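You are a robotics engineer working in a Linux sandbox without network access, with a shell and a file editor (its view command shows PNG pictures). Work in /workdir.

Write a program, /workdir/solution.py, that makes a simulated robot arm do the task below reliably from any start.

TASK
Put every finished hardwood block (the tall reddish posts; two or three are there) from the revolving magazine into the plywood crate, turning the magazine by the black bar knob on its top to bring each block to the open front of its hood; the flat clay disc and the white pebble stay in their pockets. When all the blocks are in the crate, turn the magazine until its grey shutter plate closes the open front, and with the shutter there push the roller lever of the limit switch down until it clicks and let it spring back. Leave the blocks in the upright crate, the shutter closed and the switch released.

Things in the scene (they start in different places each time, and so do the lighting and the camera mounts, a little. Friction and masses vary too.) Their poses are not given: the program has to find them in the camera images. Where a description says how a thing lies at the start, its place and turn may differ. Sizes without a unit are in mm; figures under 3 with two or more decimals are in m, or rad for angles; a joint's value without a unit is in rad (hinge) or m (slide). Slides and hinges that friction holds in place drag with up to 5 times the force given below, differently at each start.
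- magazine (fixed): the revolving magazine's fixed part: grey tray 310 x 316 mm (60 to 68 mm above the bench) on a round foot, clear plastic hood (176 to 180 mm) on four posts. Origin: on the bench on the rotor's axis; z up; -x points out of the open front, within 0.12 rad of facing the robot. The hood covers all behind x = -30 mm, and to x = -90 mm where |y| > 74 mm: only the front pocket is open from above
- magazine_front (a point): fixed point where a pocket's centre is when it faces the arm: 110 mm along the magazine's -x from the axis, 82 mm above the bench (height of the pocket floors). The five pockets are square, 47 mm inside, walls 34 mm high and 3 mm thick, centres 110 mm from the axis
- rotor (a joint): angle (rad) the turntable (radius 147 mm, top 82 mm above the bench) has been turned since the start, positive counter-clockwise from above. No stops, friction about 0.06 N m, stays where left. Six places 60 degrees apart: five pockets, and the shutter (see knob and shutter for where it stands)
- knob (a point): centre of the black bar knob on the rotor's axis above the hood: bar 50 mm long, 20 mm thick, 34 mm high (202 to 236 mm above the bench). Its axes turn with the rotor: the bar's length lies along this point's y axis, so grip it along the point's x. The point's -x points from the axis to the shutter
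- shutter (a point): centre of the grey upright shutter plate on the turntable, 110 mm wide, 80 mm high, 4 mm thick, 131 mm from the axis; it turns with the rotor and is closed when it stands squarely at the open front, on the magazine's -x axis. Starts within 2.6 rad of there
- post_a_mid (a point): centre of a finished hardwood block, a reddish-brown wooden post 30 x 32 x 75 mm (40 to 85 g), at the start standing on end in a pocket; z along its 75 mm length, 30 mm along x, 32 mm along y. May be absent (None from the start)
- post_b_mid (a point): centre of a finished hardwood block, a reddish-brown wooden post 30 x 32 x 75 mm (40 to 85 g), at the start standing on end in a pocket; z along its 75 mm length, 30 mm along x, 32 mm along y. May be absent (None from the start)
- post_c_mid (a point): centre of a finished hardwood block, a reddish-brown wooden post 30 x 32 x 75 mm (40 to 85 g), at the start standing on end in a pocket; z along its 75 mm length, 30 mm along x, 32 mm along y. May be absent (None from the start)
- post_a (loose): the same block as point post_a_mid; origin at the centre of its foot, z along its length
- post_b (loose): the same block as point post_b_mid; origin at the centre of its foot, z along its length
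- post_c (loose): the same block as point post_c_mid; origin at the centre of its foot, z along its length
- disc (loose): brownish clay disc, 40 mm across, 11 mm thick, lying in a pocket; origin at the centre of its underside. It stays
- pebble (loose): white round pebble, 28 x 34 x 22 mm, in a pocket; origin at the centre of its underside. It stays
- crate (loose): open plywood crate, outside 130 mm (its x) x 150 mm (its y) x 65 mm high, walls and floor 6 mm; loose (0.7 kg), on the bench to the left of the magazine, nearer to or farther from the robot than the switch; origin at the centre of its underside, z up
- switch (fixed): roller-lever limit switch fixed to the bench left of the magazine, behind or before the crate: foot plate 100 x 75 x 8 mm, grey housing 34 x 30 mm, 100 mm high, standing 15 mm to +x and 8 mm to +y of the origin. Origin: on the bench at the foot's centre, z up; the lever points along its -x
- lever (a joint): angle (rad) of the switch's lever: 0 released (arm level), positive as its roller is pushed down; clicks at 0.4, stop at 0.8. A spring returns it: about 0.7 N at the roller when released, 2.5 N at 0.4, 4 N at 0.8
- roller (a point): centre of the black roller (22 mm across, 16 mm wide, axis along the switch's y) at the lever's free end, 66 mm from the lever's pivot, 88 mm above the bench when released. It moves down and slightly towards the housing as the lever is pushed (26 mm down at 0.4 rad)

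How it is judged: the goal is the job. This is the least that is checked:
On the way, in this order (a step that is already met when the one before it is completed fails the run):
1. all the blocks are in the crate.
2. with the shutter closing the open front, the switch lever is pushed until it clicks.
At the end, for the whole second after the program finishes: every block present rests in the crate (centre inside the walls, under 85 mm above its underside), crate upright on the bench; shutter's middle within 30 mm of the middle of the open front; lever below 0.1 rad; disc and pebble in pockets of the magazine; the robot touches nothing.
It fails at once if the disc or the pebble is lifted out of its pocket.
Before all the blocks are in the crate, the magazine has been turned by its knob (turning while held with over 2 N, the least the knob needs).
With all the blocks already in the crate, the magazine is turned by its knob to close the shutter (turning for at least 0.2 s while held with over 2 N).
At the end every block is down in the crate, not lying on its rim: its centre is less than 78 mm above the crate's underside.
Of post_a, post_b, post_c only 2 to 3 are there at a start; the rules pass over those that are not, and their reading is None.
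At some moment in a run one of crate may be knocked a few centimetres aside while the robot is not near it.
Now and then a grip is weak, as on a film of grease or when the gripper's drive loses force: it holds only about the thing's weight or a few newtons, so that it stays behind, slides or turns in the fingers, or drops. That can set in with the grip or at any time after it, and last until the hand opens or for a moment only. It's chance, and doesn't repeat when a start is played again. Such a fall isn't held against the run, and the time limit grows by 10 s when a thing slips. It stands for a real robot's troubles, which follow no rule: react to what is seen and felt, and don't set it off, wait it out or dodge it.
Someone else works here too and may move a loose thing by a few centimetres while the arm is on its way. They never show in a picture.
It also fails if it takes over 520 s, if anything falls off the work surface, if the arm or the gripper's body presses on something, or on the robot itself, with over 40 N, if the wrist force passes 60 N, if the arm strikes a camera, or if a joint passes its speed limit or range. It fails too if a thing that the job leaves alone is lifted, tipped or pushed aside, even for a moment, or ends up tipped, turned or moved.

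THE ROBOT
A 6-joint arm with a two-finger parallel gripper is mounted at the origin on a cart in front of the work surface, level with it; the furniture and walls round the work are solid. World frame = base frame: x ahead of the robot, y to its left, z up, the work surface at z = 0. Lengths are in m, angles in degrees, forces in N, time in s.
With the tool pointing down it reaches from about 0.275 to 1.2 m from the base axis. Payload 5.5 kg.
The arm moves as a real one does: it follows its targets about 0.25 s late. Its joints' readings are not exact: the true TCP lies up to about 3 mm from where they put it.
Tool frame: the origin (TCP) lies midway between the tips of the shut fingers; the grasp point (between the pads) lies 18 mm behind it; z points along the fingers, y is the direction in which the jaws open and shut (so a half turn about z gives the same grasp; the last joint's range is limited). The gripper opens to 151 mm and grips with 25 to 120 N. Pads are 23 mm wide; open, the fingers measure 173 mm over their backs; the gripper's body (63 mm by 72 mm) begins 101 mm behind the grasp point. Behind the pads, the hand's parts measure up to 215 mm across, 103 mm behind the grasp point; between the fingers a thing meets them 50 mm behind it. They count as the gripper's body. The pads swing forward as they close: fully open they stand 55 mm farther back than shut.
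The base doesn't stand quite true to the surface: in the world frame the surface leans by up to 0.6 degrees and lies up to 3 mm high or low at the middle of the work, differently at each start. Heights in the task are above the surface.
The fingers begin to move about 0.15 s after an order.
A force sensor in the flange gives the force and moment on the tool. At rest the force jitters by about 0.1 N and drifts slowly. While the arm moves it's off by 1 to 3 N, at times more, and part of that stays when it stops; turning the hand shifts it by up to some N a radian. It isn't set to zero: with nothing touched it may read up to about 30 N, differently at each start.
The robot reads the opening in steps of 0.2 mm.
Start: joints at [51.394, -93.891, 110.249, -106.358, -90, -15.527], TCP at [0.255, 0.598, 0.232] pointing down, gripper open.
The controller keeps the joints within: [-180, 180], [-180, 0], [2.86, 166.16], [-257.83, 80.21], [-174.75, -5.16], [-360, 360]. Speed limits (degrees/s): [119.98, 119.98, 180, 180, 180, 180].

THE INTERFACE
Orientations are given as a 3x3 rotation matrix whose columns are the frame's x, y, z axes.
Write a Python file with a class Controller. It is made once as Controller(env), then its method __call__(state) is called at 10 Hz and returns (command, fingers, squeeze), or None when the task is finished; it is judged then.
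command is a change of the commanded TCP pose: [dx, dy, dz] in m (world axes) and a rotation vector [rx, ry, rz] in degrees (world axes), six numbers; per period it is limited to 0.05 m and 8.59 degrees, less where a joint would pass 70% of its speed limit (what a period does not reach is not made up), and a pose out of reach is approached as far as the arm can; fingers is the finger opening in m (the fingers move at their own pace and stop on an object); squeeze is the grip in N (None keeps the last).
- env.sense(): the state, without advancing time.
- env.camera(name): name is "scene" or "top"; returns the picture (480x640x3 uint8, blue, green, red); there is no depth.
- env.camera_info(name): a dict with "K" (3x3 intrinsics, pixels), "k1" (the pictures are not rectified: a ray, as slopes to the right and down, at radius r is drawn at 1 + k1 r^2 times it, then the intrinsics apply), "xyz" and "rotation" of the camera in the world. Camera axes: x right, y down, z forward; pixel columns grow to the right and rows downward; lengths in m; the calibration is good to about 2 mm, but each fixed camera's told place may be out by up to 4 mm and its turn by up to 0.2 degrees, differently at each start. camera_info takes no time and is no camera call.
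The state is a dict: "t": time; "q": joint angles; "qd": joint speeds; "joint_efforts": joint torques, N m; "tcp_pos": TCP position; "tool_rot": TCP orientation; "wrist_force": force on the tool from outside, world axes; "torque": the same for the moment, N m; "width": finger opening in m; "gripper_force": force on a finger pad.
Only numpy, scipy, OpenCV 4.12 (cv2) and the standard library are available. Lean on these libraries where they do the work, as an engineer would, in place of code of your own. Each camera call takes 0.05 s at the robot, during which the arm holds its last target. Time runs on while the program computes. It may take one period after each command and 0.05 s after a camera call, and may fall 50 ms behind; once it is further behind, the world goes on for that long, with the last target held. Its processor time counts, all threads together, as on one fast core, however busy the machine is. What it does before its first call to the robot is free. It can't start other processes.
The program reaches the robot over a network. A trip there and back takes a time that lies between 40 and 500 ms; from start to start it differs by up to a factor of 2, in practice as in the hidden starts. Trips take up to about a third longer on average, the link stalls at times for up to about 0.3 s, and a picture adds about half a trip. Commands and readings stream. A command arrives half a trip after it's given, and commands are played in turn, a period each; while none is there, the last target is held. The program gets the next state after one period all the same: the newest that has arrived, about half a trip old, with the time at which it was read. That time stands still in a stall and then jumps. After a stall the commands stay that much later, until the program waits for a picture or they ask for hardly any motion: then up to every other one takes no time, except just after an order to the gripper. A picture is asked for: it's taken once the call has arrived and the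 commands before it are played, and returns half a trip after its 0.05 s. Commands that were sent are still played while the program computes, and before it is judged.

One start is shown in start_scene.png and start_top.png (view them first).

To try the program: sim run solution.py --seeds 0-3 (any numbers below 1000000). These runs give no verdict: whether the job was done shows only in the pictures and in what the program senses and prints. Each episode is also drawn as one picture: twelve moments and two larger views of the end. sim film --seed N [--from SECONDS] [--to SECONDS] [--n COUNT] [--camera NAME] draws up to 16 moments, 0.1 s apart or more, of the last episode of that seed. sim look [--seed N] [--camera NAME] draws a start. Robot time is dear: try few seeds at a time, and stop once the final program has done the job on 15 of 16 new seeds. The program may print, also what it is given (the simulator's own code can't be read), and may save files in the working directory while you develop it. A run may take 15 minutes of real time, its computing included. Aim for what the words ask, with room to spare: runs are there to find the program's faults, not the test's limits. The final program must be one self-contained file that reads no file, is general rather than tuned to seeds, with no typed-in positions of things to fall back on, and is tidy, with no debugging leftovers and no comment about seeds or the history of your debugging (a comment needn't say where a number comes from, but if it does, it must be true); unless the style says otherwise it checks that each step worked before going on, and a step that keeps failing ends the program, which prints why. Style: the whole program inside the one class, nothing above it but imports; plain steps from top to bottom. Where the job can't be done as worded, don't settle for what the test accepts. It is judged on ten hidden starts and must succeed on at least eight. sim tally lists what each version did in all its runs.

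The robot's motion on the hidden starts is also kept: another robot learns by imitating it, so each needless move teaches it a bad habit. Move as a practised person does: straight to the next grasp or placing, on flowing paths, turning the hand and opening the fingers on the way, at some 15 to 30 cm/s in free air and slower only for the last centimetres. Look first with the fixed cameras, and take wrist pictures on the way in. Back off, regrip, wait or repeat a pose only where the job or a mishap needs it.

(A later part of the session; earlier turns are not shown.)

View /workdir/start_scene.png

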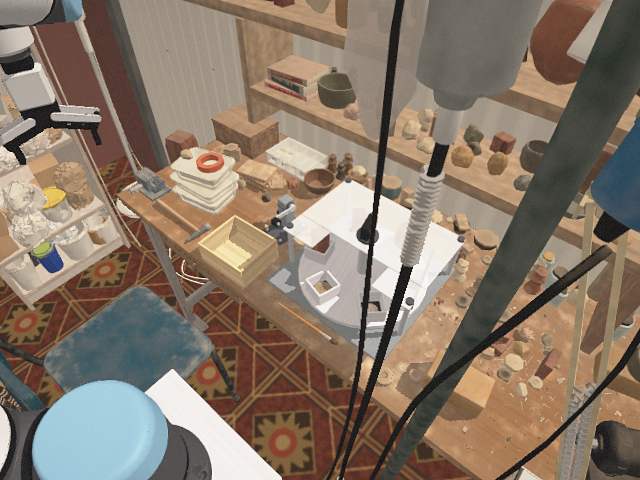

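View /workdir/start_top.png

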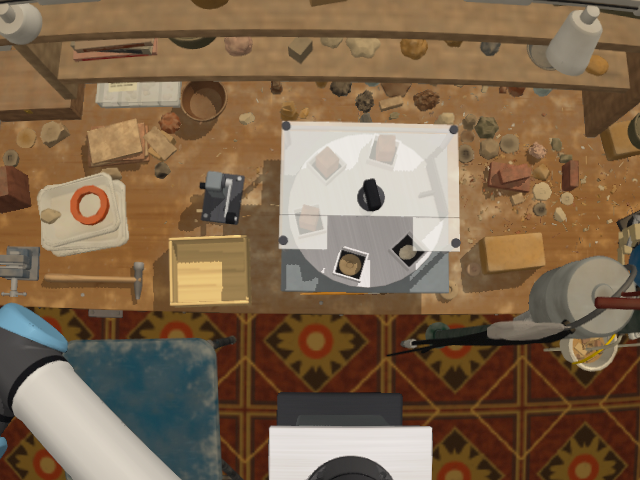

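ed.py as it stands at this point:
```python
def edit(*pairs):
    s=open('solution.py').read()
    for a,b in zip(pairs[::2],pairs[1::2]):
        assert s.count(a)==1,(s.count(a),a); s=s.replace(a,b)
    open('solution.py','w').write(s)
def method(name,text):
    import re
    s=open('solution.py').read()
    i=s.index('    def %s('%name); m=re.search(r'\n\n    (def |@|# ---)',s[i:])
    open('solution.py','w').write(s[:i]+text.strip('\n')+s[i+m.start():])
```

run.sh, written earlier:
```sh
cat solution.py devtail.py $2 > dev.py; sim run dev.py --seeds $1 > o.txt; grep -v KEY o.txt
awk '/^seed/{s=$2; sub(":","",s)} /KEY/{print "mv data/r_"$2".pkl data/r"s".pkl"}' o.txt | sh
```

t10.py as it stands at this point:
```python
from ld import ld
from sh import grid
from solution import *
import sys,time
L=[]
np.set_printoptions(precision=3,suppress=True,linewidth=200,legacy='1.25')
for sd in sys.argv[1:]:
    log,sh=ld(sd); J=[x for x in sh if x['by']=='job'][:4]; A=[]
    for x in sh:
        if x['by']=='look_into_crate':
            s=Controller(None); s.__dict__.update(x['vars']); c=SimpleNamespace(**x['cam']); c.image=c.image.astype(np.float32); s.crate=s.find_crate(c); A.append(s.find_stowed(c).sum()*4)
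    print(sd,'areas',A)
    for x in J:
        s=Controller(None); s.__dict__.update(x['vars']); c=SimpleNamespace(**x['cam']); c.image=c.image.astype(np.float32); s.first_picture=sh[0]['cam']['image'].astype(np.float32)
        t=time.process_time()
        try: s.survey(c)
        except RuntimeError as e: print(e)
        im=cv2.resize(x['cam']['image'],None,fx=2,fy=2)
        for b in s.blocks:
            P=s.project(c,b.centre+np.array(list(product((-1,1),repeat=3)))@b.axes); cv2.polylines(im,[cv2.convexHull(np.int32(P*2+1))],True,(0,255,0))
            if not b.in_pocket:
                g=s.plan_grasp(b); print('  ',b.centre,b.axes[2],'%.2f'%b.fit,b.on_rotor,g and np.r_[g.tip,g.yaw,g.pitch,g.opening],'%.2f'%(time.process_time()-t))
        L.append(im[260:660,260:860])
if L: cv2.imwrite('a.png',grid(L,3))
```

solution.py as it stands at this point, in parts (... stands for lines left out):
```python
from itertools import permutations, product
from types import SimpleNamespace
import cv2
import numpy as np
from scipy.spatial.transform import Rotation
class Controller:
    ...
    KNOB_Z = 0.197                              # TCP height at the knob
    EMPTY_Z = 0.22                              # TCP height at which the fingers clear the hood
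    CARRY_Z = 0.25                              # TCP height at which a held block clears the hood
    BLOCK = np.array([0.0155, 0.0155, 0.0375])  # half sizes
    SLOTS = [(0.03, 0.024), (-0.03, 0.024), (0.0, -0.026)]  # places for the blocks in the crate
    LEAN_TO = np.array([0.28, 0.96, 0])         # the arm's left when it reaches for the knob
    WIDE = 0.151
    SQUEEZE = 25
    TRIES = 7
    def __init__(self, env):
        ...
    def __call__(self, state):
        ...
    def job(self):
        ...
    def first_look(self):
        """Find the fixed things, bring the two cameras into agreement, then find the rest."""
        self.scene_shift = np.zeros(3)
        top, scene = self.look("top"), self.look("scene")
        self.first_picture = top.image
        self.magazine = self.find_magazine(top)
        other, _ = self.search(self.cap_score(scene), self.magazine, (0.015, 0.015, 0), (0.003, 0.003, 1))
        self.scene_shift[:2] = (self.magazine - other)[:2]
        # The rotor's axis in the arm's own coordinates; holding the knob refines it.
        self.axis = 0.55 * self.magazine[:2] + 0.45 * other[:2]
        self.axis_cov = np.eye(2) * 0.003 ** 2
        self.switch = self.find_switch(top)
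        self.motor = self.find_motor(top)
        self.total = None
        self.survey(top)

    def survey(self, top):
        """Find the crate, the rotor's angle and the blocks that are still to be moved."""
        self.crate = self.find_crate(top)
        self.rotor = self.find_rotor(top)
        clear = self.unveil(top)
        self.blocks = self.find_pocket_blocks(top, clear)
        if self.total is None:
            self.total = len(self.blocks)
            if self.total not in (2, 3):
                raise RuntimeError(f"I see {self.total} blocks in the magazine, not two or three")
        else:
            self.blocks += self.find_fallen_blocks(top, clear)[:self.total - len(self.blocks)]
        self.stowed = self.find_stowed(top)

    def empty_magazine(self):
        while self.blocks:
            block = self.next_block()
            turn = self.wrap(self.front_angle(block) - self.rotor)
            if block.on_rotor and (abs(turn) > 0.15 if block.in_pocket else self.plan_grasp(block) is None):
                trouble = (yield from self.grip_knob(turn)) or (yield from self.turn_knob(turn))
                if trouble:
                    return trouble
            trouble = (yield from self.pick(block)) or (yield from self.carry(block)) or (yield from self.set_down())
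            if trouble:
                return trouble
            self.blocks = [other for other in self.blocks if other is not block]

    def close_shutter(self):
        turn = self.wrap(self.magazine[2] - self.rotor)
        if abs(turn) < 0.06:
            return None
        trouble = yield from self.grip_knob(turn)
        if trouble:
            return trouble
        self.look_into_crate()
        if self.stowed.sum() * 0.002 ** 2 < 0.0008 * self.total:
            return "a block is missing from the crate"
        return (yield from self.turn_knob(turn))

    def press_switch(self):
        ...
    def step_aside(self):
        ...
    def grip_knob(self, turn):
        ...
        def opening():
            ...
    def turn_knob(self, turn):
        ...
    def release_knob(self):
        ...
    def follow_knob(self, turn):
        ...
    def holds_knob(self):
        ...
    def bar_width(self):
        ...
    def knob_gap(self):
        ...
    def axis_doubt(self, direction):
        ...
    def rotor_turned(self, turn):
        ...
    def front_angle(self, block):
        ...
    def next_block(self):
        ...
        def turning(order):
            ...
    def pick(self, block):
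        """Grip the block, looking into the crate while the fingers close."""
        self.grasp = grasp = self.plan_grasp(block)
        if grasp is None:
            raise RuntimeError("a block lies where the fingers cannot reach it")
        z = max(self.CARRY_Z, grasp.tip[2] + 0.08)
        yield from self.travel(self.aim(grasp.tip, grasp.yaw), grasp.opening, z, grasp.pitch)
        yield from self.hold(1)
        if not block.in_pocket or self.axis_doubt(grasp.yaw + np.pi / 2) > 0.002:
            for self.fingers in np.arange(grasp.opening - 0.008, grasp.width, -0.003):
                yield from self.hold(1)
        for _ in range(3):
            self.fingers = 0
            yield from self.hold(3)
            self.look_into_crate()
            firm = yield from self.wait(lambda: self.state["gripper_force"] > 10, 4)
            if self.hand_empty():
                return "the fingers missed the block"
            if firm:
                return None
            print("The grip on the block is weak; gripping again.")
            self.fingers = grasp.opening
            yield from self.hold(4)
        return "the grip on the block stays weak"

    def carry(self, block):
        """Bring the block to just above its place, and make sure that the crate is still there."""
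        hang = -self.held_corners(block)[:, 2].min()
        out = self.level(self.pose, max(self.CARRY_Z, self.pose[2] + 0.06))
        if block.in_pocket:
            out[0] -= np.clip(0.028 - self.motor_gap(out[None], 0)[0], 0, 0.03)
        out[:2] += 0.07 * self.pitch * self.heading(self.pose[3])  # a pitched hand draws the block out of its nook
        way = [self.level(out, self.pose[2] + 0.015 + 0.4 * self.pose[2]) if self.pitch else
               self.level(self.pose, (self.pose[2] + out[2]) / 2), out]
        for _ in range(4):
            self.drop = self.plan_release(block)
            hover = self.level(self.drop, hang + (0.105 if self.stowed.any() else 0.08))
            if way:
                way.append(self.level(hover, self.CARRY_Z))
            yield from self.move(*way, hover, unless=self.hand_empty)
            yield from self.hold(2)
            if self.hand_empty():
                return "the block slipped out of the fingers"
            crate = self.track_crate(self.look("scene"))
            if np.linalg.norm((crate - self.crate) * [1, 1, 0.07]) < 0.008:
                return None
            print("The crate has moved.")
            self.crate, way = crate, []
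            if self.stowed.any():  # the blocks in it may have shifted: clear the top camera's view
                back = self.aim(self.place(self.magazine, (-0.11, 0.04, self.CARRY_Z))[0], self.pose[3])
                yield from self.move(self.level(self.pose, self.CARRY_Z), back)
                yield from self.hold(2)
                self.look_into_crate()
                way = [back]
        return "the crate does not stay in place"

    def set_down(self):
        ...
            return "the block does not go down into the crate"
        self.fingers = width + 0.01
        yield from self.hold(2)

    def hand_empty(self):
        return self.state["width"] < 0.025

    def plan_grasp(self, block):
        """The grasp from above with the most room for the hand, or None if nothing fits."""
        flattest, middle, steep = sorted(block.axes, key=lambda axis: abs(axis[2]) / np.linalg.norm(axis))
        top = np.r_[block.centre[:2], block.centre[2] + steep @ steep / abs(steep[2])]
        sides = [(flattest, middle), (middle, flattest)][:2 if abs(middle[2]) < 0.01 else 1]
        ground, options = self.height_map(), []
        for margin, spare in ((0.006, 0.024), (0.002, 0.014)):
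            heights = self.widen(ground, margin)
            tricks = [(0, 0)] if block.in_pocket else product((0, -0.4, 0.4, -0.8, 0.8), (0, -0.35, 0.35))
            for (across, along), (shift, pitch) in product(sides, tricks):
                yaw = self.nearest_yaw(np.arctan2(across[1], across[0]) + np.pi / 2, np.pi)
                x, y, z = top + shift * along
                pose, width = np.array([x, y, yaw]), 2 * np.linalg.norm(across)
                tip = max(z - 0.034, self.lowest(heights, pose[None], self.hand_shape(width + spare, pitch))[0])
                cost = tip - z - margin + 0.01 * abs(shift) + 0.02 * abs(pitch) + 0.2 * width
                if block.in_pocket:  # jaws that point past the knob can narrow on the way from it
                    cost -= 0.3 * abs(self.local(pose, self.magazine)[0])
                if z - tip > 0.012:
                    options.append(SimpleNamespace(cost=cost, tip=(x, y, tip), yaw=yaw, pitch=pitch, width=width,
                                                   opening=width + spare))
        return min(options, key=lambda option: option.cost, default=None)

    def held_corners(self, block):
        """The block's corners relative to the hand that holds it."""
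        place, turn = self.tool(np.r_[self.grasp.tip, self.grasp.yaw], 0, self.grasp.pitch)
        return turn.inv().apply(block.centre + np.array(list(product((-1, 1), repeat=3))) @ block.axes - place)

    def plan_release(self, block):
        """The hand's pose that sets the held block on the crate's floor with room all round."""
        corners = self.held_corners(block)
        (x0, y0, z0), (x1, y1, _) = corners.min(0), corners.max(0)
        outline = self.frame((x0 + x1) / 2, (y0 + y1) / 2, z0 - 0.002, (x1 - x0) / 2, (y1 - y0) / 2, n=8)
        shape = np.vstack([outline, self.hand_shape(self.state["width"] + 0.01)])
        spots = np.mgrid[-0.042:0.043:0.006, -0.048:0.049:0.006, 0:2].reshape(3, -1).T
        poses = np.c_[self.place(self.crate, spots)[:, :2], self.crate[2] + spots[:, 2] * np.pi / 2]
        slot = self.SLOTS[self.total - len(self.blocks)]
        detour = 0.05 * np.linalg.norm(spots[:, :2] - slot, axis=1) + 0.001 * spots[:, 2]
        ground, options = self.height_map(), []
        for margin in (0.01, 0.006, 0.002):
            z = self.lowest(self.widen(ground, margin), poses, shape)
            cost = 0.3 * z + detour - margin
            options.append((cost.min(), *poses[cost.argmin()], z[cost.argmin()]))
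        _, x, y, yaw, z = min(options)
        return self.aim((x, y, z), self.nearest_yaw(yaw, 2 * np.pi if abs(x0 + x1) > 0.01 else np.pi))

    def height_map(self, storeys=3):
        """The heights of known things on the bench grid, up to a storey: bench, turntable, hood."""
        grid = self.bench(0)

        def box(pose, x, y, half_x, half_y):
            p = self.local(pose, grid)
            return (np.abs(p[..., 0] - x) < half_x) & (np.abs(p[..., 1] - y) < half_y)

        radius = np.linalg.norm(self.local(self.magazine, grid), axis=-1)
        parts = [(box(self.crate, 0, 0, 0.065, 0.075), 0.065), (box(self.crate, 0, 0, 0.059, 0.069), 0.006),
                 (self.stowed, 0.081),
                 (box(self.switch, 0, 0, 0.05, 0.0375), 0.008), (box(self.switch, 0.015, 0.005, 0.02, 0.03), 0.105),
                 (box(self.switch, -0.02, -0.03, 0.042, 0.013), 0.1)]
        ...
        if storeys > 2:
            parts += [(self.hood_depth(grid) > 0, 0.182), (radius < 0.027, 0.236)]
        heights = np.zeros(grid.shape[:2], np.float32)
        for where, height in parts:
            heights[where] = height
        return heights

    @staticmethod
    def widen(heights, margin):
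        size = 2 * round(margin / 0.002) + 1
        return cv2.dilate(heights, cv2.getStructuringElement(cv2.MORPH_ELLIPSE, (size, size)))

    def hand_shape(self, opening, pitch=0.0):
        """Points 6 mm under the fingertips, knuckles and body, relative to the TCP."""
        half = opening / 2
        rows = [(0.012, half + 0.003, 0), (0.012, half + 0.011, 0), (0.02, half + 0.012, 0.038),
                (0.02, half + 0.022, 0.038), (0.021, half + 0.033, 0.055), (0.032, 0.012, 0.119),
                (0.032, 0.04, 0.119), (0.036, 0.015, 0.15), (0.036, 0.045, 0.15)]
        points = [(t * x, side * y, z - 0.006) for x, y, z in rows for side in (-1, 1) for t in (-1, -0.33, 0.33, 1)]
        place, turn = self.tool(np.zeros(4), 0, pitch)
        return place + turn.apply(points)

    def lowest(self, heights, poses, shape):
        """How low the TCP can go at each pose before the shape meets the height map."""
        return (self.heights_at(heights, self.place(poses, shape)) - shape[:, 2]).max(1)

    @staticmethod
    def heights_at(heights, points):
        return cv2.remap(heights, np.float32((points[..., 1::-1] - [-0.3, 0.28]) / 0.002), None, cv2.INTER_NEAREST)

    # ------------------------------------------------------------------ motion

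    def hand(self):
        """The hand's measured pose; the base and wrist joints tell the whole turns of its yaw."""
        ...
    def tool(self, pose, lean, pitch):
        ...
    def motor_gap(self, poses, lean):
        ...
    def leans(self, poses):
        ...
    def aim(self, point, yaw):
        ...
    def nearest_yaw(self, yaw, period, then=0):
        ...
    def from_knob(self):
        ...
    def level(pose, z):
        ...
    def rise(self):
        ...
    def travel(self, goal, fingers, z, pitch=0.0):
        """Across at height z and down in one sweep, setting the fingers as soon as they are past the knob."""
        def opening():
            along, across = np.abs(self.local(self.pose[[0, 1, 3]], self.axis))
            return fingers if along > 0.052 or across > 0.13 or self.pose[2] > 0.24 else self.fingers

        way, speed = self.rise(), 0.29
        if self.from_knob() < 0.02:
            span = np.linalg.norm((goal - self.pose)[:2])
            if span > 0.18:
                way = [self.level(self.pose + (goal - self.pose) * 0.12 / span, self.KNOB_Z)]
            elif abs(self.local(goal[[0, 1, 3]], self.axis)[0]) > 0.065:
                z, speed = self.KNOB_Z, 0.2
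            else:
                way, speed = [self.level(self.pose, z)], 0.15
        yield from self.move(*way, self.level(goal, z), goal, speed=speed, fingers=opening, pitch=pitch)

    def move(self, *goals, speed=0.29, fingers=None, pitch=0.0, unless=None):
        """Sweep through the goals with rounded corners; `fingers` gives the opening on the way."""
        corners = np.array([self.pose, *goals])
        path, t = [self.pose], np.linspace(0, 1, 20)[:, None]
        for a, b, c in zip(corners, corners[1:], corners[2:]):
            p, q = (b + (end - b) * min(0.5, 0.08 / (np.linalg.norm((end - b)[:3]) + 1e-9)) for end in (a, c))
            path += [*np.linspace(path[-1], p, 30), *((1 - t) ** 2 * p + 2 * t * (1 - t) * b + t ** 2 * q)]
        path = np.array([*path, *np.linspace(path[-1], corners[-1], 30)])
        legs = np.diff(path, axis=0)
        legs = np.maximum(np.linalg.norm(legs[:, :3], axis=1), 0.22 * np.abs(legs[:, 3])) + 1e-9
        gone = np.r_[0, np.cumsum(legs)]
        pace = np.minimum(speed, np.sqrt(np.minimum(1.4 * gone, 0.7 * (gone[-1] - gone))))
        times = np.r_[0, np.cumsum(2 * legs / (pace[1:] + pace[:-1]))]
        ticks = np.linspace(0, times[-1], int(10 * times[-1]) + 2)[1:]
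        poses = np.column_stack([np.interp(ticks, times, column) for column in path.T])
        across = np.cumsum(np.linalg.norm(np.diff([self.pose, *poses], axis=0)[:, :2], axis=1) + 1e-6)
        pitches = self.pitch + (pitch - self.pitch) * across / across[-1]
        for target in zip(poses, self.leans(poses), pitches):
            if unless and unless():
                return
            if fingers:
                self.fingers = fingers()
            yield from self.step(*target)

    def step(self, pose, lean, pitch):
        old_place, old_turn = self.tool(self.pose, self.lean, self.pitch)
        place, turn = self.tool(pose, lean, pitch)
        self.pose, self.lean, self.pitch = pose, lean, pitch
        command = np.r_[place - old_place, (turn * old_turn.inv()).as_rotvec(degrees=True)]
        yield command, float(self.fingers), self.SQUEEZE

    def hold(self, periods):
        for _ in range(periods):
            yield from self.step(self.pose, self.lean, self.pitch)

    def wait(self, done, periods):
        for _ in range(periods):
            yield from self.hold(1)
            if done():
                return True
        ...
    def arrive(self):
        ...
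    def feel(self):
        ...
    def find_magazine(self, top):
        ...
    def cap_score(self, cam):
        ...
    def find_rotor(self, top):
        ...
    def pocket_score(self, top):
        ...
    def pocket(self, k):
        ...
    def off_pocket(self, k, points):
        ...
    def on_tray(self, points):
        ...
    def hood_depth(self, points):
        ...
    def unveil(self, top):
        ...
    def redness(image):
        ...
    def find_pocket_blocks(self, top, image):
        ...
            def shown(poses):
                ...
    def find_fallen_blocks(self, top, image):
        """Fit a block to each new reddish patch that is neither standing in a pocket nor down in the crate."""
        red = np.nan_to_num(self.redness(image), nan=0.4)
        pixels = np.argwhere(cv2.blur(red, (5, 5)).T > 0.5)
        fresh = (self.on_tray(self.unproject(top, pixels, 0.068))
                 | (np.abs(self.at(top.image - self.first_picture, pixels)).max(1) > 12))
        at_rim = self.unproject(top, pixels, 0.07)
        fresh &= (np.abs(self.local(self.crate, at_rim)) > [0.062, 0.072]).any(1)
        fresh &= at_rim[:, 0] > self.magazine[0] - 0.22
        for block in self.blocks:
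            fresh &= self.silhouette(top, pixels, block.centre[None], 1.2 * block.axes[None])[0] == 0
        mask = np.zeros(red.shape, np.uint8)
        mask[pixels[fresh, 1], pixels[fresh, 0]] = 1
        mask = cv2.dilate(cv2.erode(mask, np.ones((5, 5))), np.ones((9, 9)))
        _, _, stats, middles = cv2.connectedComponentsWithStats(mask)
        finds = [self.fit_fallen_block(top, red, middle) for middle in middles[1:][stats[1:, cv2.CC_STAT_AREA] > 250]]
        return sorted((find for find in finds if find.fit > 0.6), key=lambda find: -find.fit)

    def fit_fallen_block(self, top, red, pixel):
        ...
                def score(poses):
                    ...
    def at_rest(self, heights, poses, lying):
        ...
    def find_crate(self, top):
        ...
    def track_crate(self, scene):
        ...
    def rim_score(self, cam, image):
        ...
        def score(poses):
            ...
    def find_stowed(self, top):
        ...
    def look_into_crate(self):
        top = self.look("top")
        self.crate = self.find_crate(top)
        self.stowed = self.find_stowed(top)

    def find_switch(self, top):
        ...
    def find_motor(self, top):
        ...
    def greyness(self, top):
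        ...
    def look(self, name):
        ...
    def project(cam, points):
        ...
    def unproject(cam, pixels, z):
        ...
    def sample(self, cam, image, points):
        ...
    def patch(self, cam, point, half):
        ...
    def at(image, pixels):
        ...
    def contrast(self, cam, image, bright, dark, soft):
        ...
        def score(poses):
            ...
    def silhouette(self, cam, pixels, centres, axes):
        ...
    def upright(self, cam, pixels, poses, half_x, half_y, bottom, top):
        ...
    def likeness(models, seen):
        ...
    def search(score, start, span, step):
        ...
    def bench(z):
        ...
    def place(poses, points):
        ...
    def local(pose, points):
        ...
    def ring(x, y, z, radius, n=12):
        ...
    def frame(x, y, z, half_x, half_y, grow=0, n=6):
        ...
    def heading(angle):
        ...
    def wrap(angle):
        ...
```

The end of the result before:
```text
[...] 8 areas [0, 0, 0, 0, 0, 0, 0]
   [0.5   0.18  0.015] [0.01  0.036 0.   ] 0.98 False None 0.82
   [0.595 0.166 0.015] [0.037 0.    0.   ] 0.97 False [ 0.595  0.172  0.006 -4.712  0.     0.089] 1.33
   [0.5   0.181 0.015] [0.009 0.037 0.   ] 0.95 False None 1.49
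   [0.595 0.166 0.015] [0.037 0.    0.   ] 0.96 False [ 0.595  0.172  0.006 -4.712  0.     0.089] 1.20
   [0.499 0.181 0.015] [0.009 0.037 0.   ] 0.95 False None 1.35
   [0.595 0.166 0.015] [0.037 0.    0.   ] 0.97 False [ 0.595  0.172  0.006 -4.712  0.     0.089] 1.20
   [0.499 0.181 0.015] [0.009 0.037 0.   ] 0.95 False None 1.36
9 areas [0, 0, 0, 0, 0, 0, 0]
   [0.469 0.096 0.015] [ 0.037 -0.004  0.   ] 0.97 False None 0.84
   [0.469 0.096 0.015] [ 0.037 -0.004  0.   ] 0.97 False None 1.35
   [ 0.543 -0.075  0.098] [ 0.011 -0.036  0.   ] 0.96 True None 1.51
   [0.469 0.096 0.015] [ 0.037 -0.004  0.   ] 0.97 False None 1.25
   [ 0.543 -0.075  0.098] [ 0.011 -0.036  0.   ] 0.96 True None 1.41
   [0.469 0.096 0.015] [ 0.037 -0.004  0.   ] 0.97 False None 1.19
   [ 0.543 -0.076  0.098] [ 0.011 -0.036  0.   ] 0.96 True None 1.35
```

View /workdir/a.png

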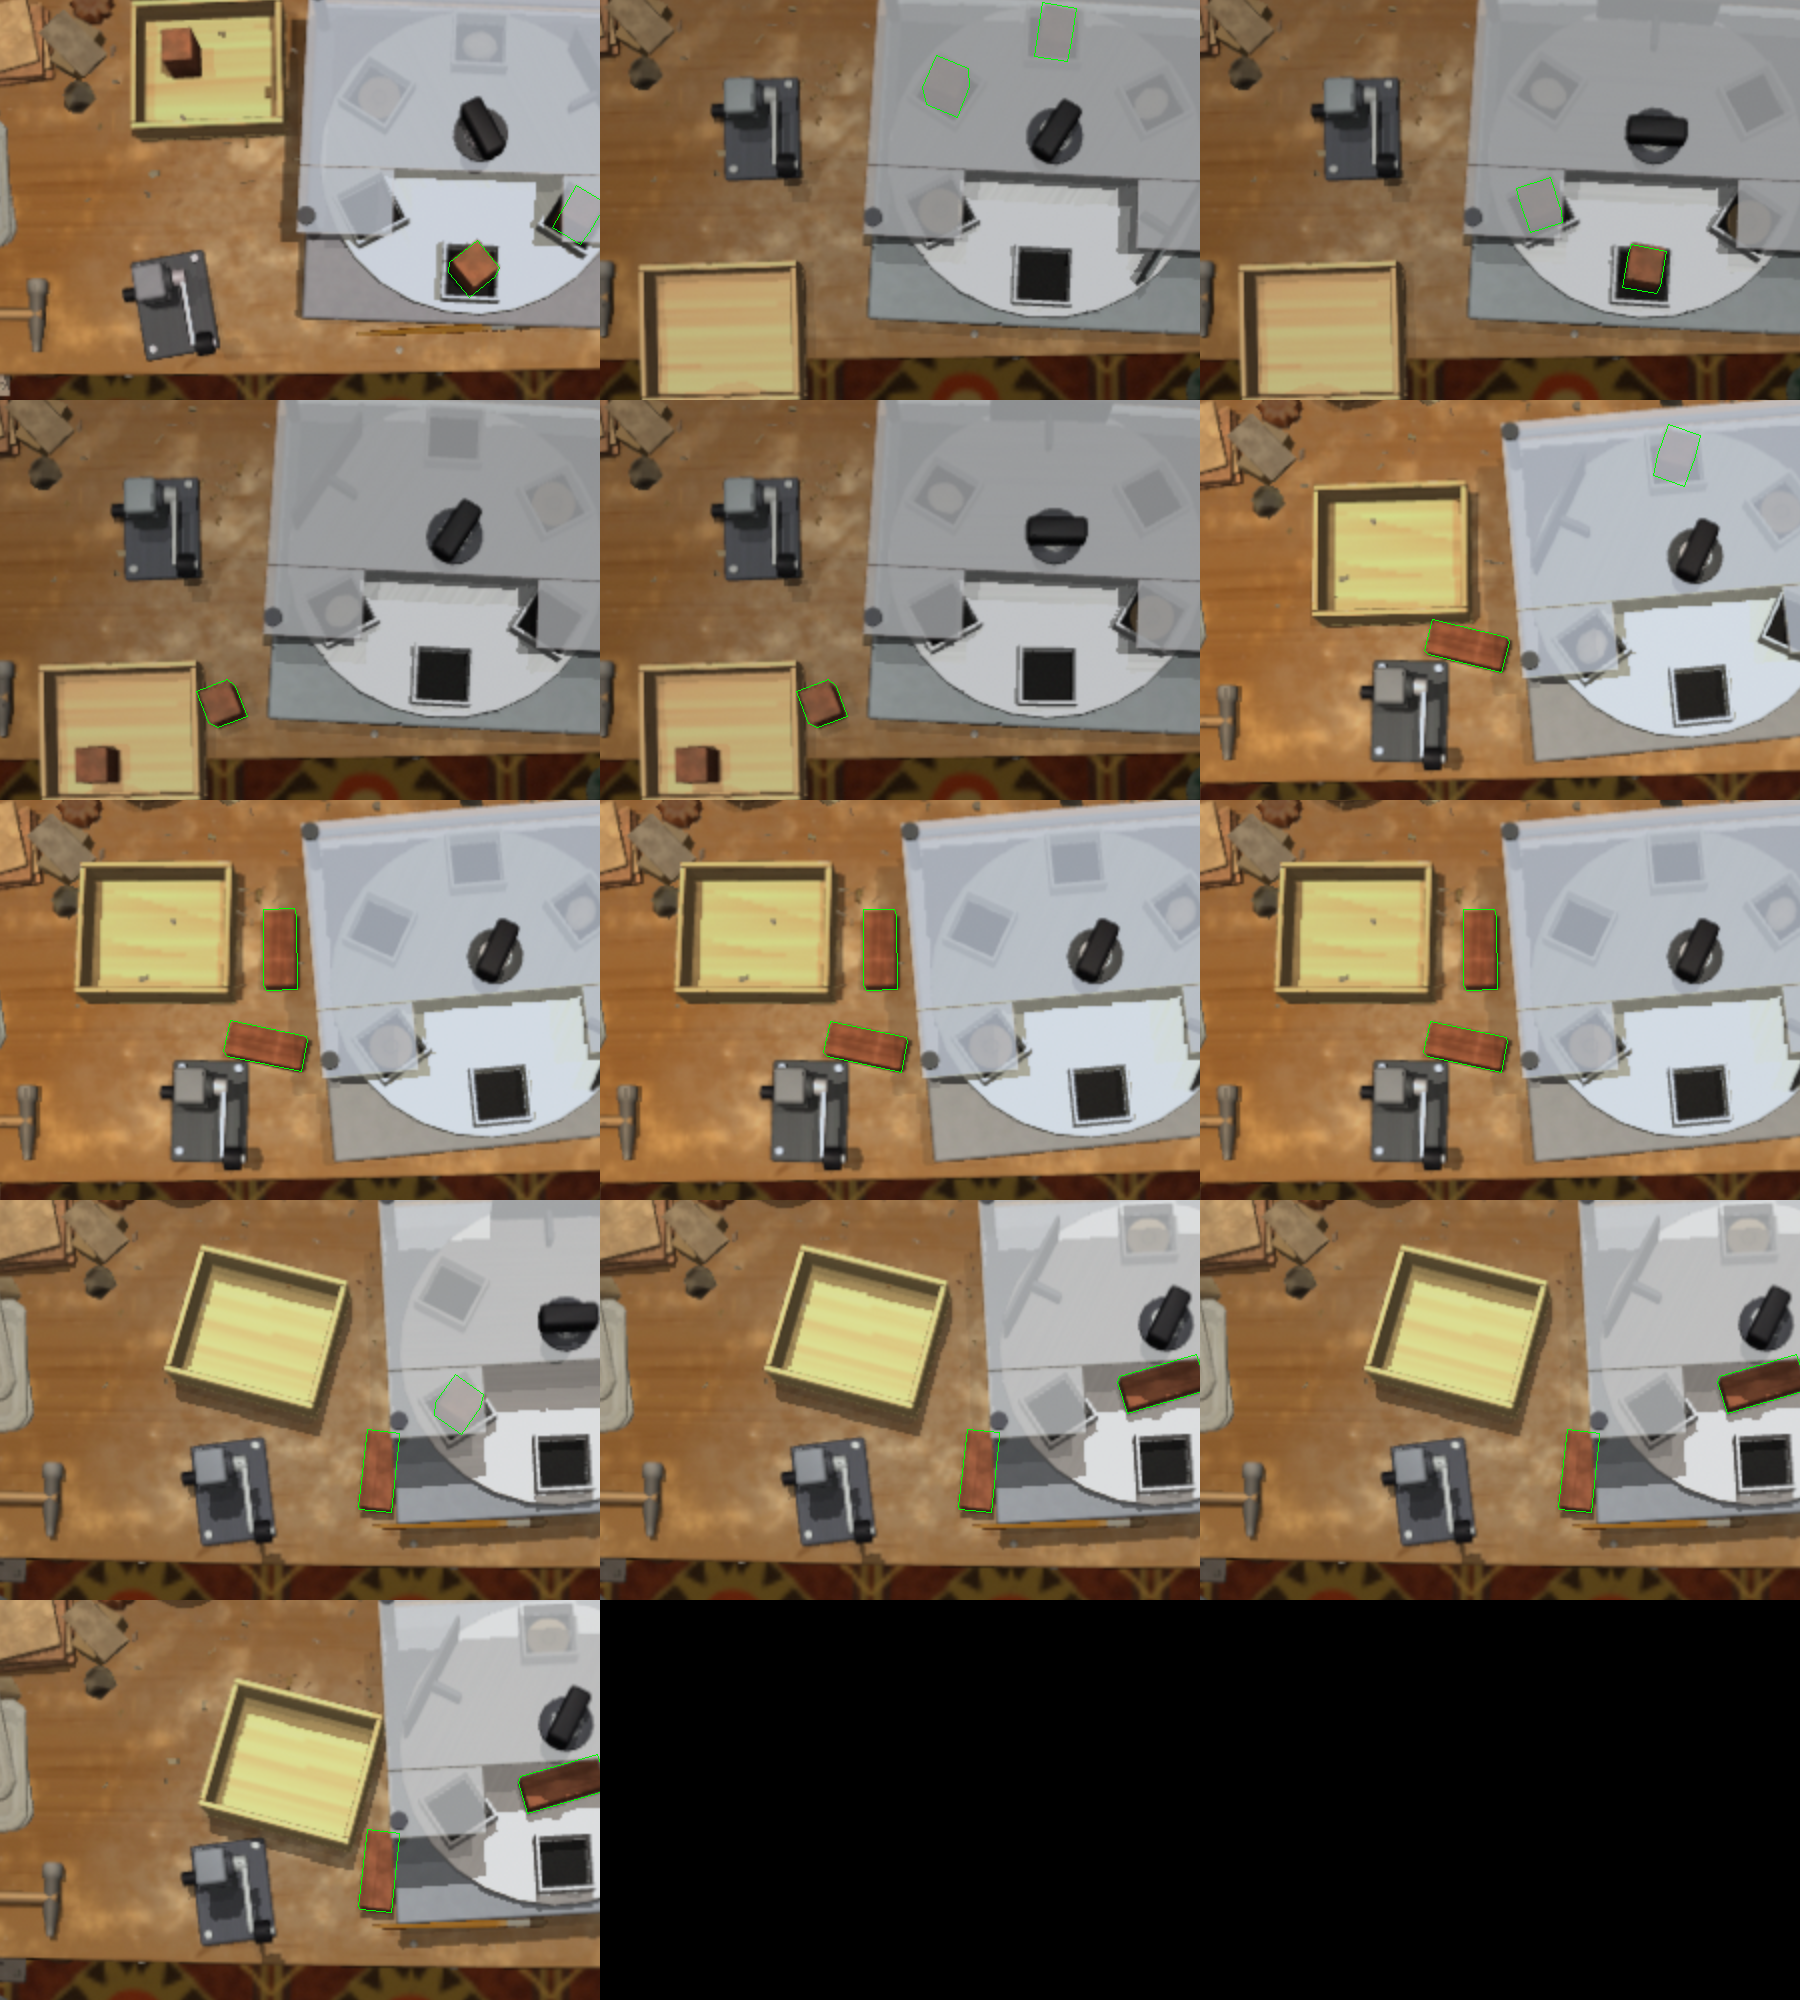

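```bash
cd /workdir; python3 - <<'E'
from ed import *
edit("        fresh &= at_rim[:, 0] > self.magazine[0] - 0.22\n","        fresh &= (np.abs(at_rim[:, :2] - self.magazine[:2]) < [0.22, 0.45]).all(1)\n",
'''(box(self.switch, 0.015, 0.005, 0.02, 0.03), 0.105),
                 (box(self.switch, -0.02, -0.03, 0.042, 0.013), 0.1)]''','''(box(self.switch, 0.015, 0.008, 0.018, 0.022), 0.105),
                 (box(self.switch, -0.015, -0.02, 0.04, 0.006) | box(self.switch, -0.05, -0.034, 0.011, 0.01), 0.1)]''',
'''        out[:2] += 0.07 * self.pitch * self.heading(self.pose[3])  # a pitched hand draws the block out of its nook
        way = [self.level(out, self.pose[2] + 0.015 + 0.4 * self.pose[2]) if self.pitch else
               self.level(self.pose, (self.pose[2] + out[2]) / 2), out]
''','''        way = [self.level(self.pose, (self.pose[2] + out[2]) / 2, self.pitch), out]
''',"max(self.CARRY_Z, self.pose[2] + 0.06))","max(self.CARRY_Z, self.pose[2] + 0.06), self.pitch)",
'''    @staticmethod
    def level(pose, z):
        return np.r_[pose[:2], z, pose[3]]''','''    def level(self, pose, z, pitch=0.0):
        """The pose moved along the hand's axis to the height z."""
        return np.r_[pose[:2] + (z - pose[2]) * np.tan(pitch) * self.heading(pose[3]), z, pose[3]]''',
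"self.level(goal, z), goal","self.level(goal, z, pitch), goal",
'''        across = np.cumsum(np.linalg.norm(np.diff([self.pose, *poses], axis=0)[:, :2], axis=1) + 1e-6)
        pitches = self.pitch + (pitch - self.pitch) * across / across[-1]
''','''        aloft = np.cumsum((poses[:, 2] > self.EMPTY_Z) + 1e-6)
        pitches = self.pitch + (pitch - self.pitch) * aloft / aloft[-1]
''',"(0.021, half + 0.033, 0.055), (0.032, 0.012, 0.119),\n                ","(0.021, half + 0.033, 0.055), (0.021, half + 0.025, 0.075),\n                (0.021, 0.5 * half + 0.025, 0.095), (0.032, 0.012, 0.119), ","(0.032, 0.04, 0.119), ","(0.032, 0.04, 0.119),\n                ",
'''        if self.stowed.sum() * 0.002 ** 2 < 0.0008 * self.total:''','''        if self.in_crate < self.total:''',
'''            self.blocks += self.find_fallen_blocks(top, clear)[:self.total - len(self.blocks)]
        self.stowed = self.find_stowed(top)
''','''            self.blocks += self.find_fallen_blocks(top, clear)[:self.total - len(self.blocks)]
            if not self.blocks and self.in_crate < self.total:
                raise RuntimeError("a block is not in the crate, and I cannot see where it went")
''',"        self.crate = self.find_crate(top)\n        self.rotor =","        self.check_crate(top)\n        self.rotor =",
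"        self.total = None\n","        self.total, self.in_crate, self.taken = None, 0, 0\n")
s=open('solution.py').read().replace("self.look_into_crate()",'self.check_crate(self.look("top"))'); open('solution.py','w').write(s)
method('look_into_crate','''
    def check_crate(self, top):
        """Find the crate, and count its blocks by the floor they take up: 1000 to 2600 mm2 each."""
        self.crate = self.find_crate(top)
        self.stowed = self.find_stowed(top)
        taken = 4 * self.stowed.sum()
        self.in_crate = np.clip(self.in_crate + (taken > self.taken + 500), (taken + 2200) // 2700, taken // 700)
        self.taken = taken
''')
method('step','''
    def step(self, pose, lean, pitch):
        """Command a pose, over more than one period if the turn is too much for one."""
        old_place, old_turn = self.tool(self.pose, self.lean, self.pitch)
        place, turn = self.tool(pose, lean, pitch)
        self.pose, self.lean, self.pitch = pose, lean, pitch
        command = np.r_[place - old_place, (turn * old_turn.inv()).as_rotvec(degrees=True)]
        periods = 1 + int(np.linalg.norm(command[3:]) / 8.4)
        for _ in range(periods):
            yield command / periods, float(self.fingers), self.SQUEEZE
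''')
method('plan_grasp','''
    def plan_grasp(self, block):
        """The plainest grasp that leaves the hand room, or None if nothing fits."""
        flattest, middle, steep = sorted(block.axes, key=lambda axis: abs(axis[2]) / np.linalg.norm(axis))
        top = np.r_[block.centre[:2], block.centre[2] + steep @ steep / abs(steep[2])]
        sides = [(flattest, middle), (middle, flattest)][:2 if abs(middle[2]) < 0.01 else 1]
        rooms = [(0.006, 0.024), (0.002, 0.014)]  # round the hand; between the jaws and the block
        tricks = [(0, 0, 0)] if block.in_pocket else list(product(
            (0, -0.4, 0.4, -0.75, 0.75), (0, -0.17, 0.17, -0.35, 0.35, -0.5, 0.5), (0, -0.25, 0.25)))
        options = []
        for (across, along), (margin, spare), (shift, pitch, skew) in product(sides, rooms, tricks):
            yaw = self.nearest_yaw(np.arctan2(across[1], across[0]) + np.pi / 2 + skew, np.pi)
            width = 2 * np.linalg.norm(across) + 0.025 * abs(skew)
            cost = abs(shift) + 3 * abs(pitch) + 3 * abs(skew) + 20 * width - 300 * margin
            if block.in_pocket:  # jaws that point past the knob can narrow on the way from it
                cost -= 30 * abs(self.local(np.r_[top[:2], yaw], self.magazine)[0])
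            options.append(SimpleNamespace(cost=cost, tip=top + shift * along - [0, 0, 0.034], yaw=yaw, pitch=pitch,
                                           width=width, opening=width + spare, margin=margin))
        storeys = [self.height_map(storey) for storey in (1, 2, 3)]
        maps = {margin: [self.widen(heights, margin) for heights in storeys] for margin, _ in rooms}
        for grasp in sorted(options, key=lambda option: option.cost):
            short = self.shortfall(block, grasp, maps[grasp.margin])
            if short < 0.02:
                grasp.tip[2] += short
                return grasp
        return None

    def shortfall(self, block, grasp, maps):
        """How much higher than planned the hand must stay when it comes and goes along its own axis."""
        pose = np.r_[grasp.tip, grasp.yaw]
        for z in (grasp.tip[2], self.CARRY_Z):
            wrist = self.level(self.level(pose, z + 0.37, grasp.pitch), z)
            if grasp.pitch and not (0.34 < np.hypot(*wrist[:2]) < 0.8 and self.motor_gap(wrist[None], 0)[0] > 0.03
                                    and wrist[0] < self.magazine[0] + 0.12):
                return np.inf
        hand = self.place(pose[[0, 1, 3]], self.hand_shape(grasp.opening, grasp.pitch)) + [0, 0, pose[2]]
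        storey = np.digitize(hand[:, 2], (0.035, 0.15))  # low points can pass under the tray or the hood
        short = (np.choose(storey, [self.heights_at(heights, hand[None])[0] for heights in maps]) - hand[:, 2]).max()
        for z, heights in ((0.058, maps[1]), (0.174, maps[2])):
            lifted = [self.level(np.r_[corner, grasp.yaw], z, grasp.pitch) for corner in self.corners(block, 0.85)]
            if block.centre[2] < z and self.heights_at(heights, np.array([lifted])).max() > z + 0.0075:
                return np.inf
        return max(short, 0)

    @staticmethod
    def corners(block, scale=1.0):
        return block.centre + np.array(list(product((-scale, scale), repeat=3))) @ block.axes
''')
edit("block.centre + np.array(list(product((-1, 1), repeat=3))) @ block.axes - place","self.corners(block) - place",
'''            z = self.lowest(self.widen(ground, margin), poses, shape)
''','''            z = (self.heights_at(self.widen(ground, margin), self.place(poses, shape)) - shape[:, 2]).max(1)
''','''    def lowest(self, heights, poses, shape):
        """How low the TCP can go at each pose before the shape meets the height map."""
        return (self.heights_at(heights, self.place(poses, shape)) - shape[:, 2]).max(1)

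''','')
E
sed -i "s/s.first_picture=/s.taken=0; s.in_crate=0; s.first_picture=/" t10.py; OMP_NUM_THREADS=1 OPENBLAS_NUM_THREADS=1 python3 t10.py 5 7 8 9;  sh run.sh 8-10 inj.py
```

```text
5 areas [0, 1324, 1324, 2724, 3988]
7 areas [0, 0, 0, 1088, 1084, 1080, 1080, 1084]
   [0.424 0.203 0.037] [ 0.    -0.     0.037] 0.86 False [0.428 0.192 0.041 1.931 0.    0.055] 0.33
   [0.424 0.203 0.037] [ 0.    -0.     0.037] 0.87 False [ 0.428  0.192  0.041 -1.211  0.     0.055] 0.32
8 areas [0, 0, 0, 0, 0, 0, 0]
   [0.5   0.18  0.015] [0.01  0.036 0.   ] 0.98 False [0.493 0.153 0.016 1.309 0.17  0.055] 0.30
   [0.595 0.166 0.015] [0.037 0.    0.   ] 0.97 False [ 0.595  0.166  0.006 -4.712  0.     0.099] 0.35
   [0.5   0.181 0.015] [0.009 0.037 0.   ] 0.95 False [ 0.5    0.181  0.006 -4.691  0.     0.061] 0.43
   [0.595 0.166 0.015] [0.037 0.    0.   ] 0.96 False [ 0.595  0.166  0.006 -4.712  0.     0.099] 0.37
   [0.499 0.181 0.015] [0.009 0.037 0.   ] 0.95 False [ 0.499  0.181  0.006 -4.691  0.     0.061] 0.46
   [0.595 0.166 0.015] [0.037 0.    0.   ] 0.97 False [ 0.595  0.166  0.006 -4.712  0.     0.099] 0.40
   [0.499 0.181 0.015] [0.009 0.037 0.   ] 0.95 False [ 0.499  0.181  0.006 -4.691  0.     0.061] 0.48
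9 areas [0, 0, 0, 0, 0, 0, 0]
   [0.469 0.096 0.015] [ 0.037 -0.004  0.   ] 0.97 False [0.47  0.107 0.009 1.473 0.5   0.089] 0.40
   [0.469 0.096 0.015] [ 0.037 -0.004  0.   ] 0.97 False [0.47  0.108 0.009 1.473 0.5   0.089] 0.54
   [ 0.543 -0.075  0.098] [ 0.011 -0.036  0.   ] 0.96 True None 0.71
   [0.469 0.096 0.015] [ 0.037 -0.004  0.   ] 0.97 False [0.47  0.107 0.009 1.473 0.5   0.089] 0.53
   [ 0.543 -0.075  0.098] [ 0.011 -0.036  0.   ] 0.96 True None 0.70
   [0.469 0.096 0.015] [ 0.037 -0.004  0.   ] 0.97 False None 0.55
   [ 0.543 -0.076  0.098] [ 0.011 -0.036  0.   ] 0.96 True None 0.72
seed 8: ran (70.54 s, 1.8 s of it while the program computed)
  peaks (forces smoothed over 0.04 s; joint_speed as a share of its limit): {'wrist_N': 13.02, 'joint_speed': 0.43}; upsets: ['crate was moved 16 mm at 22.8 s', 'crate knocked at 30.7 s']
  printed:
    INJECT 0.52 15.95
    Looking again: the block slipped out of the fingers
    INJECT 0.56 40.6667
    Looking again: the block slipped out of the fingers
    Done: blocks in the crate, shutter closed, switch pressed and released.
    felt-seen [ 0.1 -1.5] felt-top [ 1.5 -0.8] maxlean 1.7 n 2
seed 9: ran (77.64 s, 1.94 s of it while the program computed)
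  peaks (forces smoothed over 0.04 s; joint_speed as a share of its limit): {'wrist_N': 31.02, 'joint_speed': 0.4}; upsets: ['crate was moved 22 mm at 22.6 s', 'crate knocked at 49.1 s']
  printed:
    INJECT 0.52 15.6083
    Looking again: the block slipped out of the fingers
    The grip on the block is weak; gripping again.
    INJECT 0.3 40.7333
    Looking again: the block slipped out of the fingers
    Looking again: the fingers missed the block
    Done: blocks in the crate, shutter closed, switch pressed and released.
    felt-seen [-0.8 -3.4] felt-top [-4.  -3.2] maxlean 9.2 n 2
seed 10: stopped at 22.17 s: the force at the wrist passed 60 N (22.17 s, 0.62 s of it while the program computed)
  peaks (forces smoothed over 0.04 s; joint_speed as a share of its limit): {'wrist_N': 63.24, 'joint_speed': 0.36}
  printed:
    INJECT 0.21 14.8417
    Looking again: the block slipped out of the fingers
seed 8 drawn, picture: /workdir/pics/film_58_8.png
seed 9 drawn, picture: /workdir/pics/film_58_9.png
seed 10 drawn, picture: /workdir/pics/film_58_10.png
3 run
```

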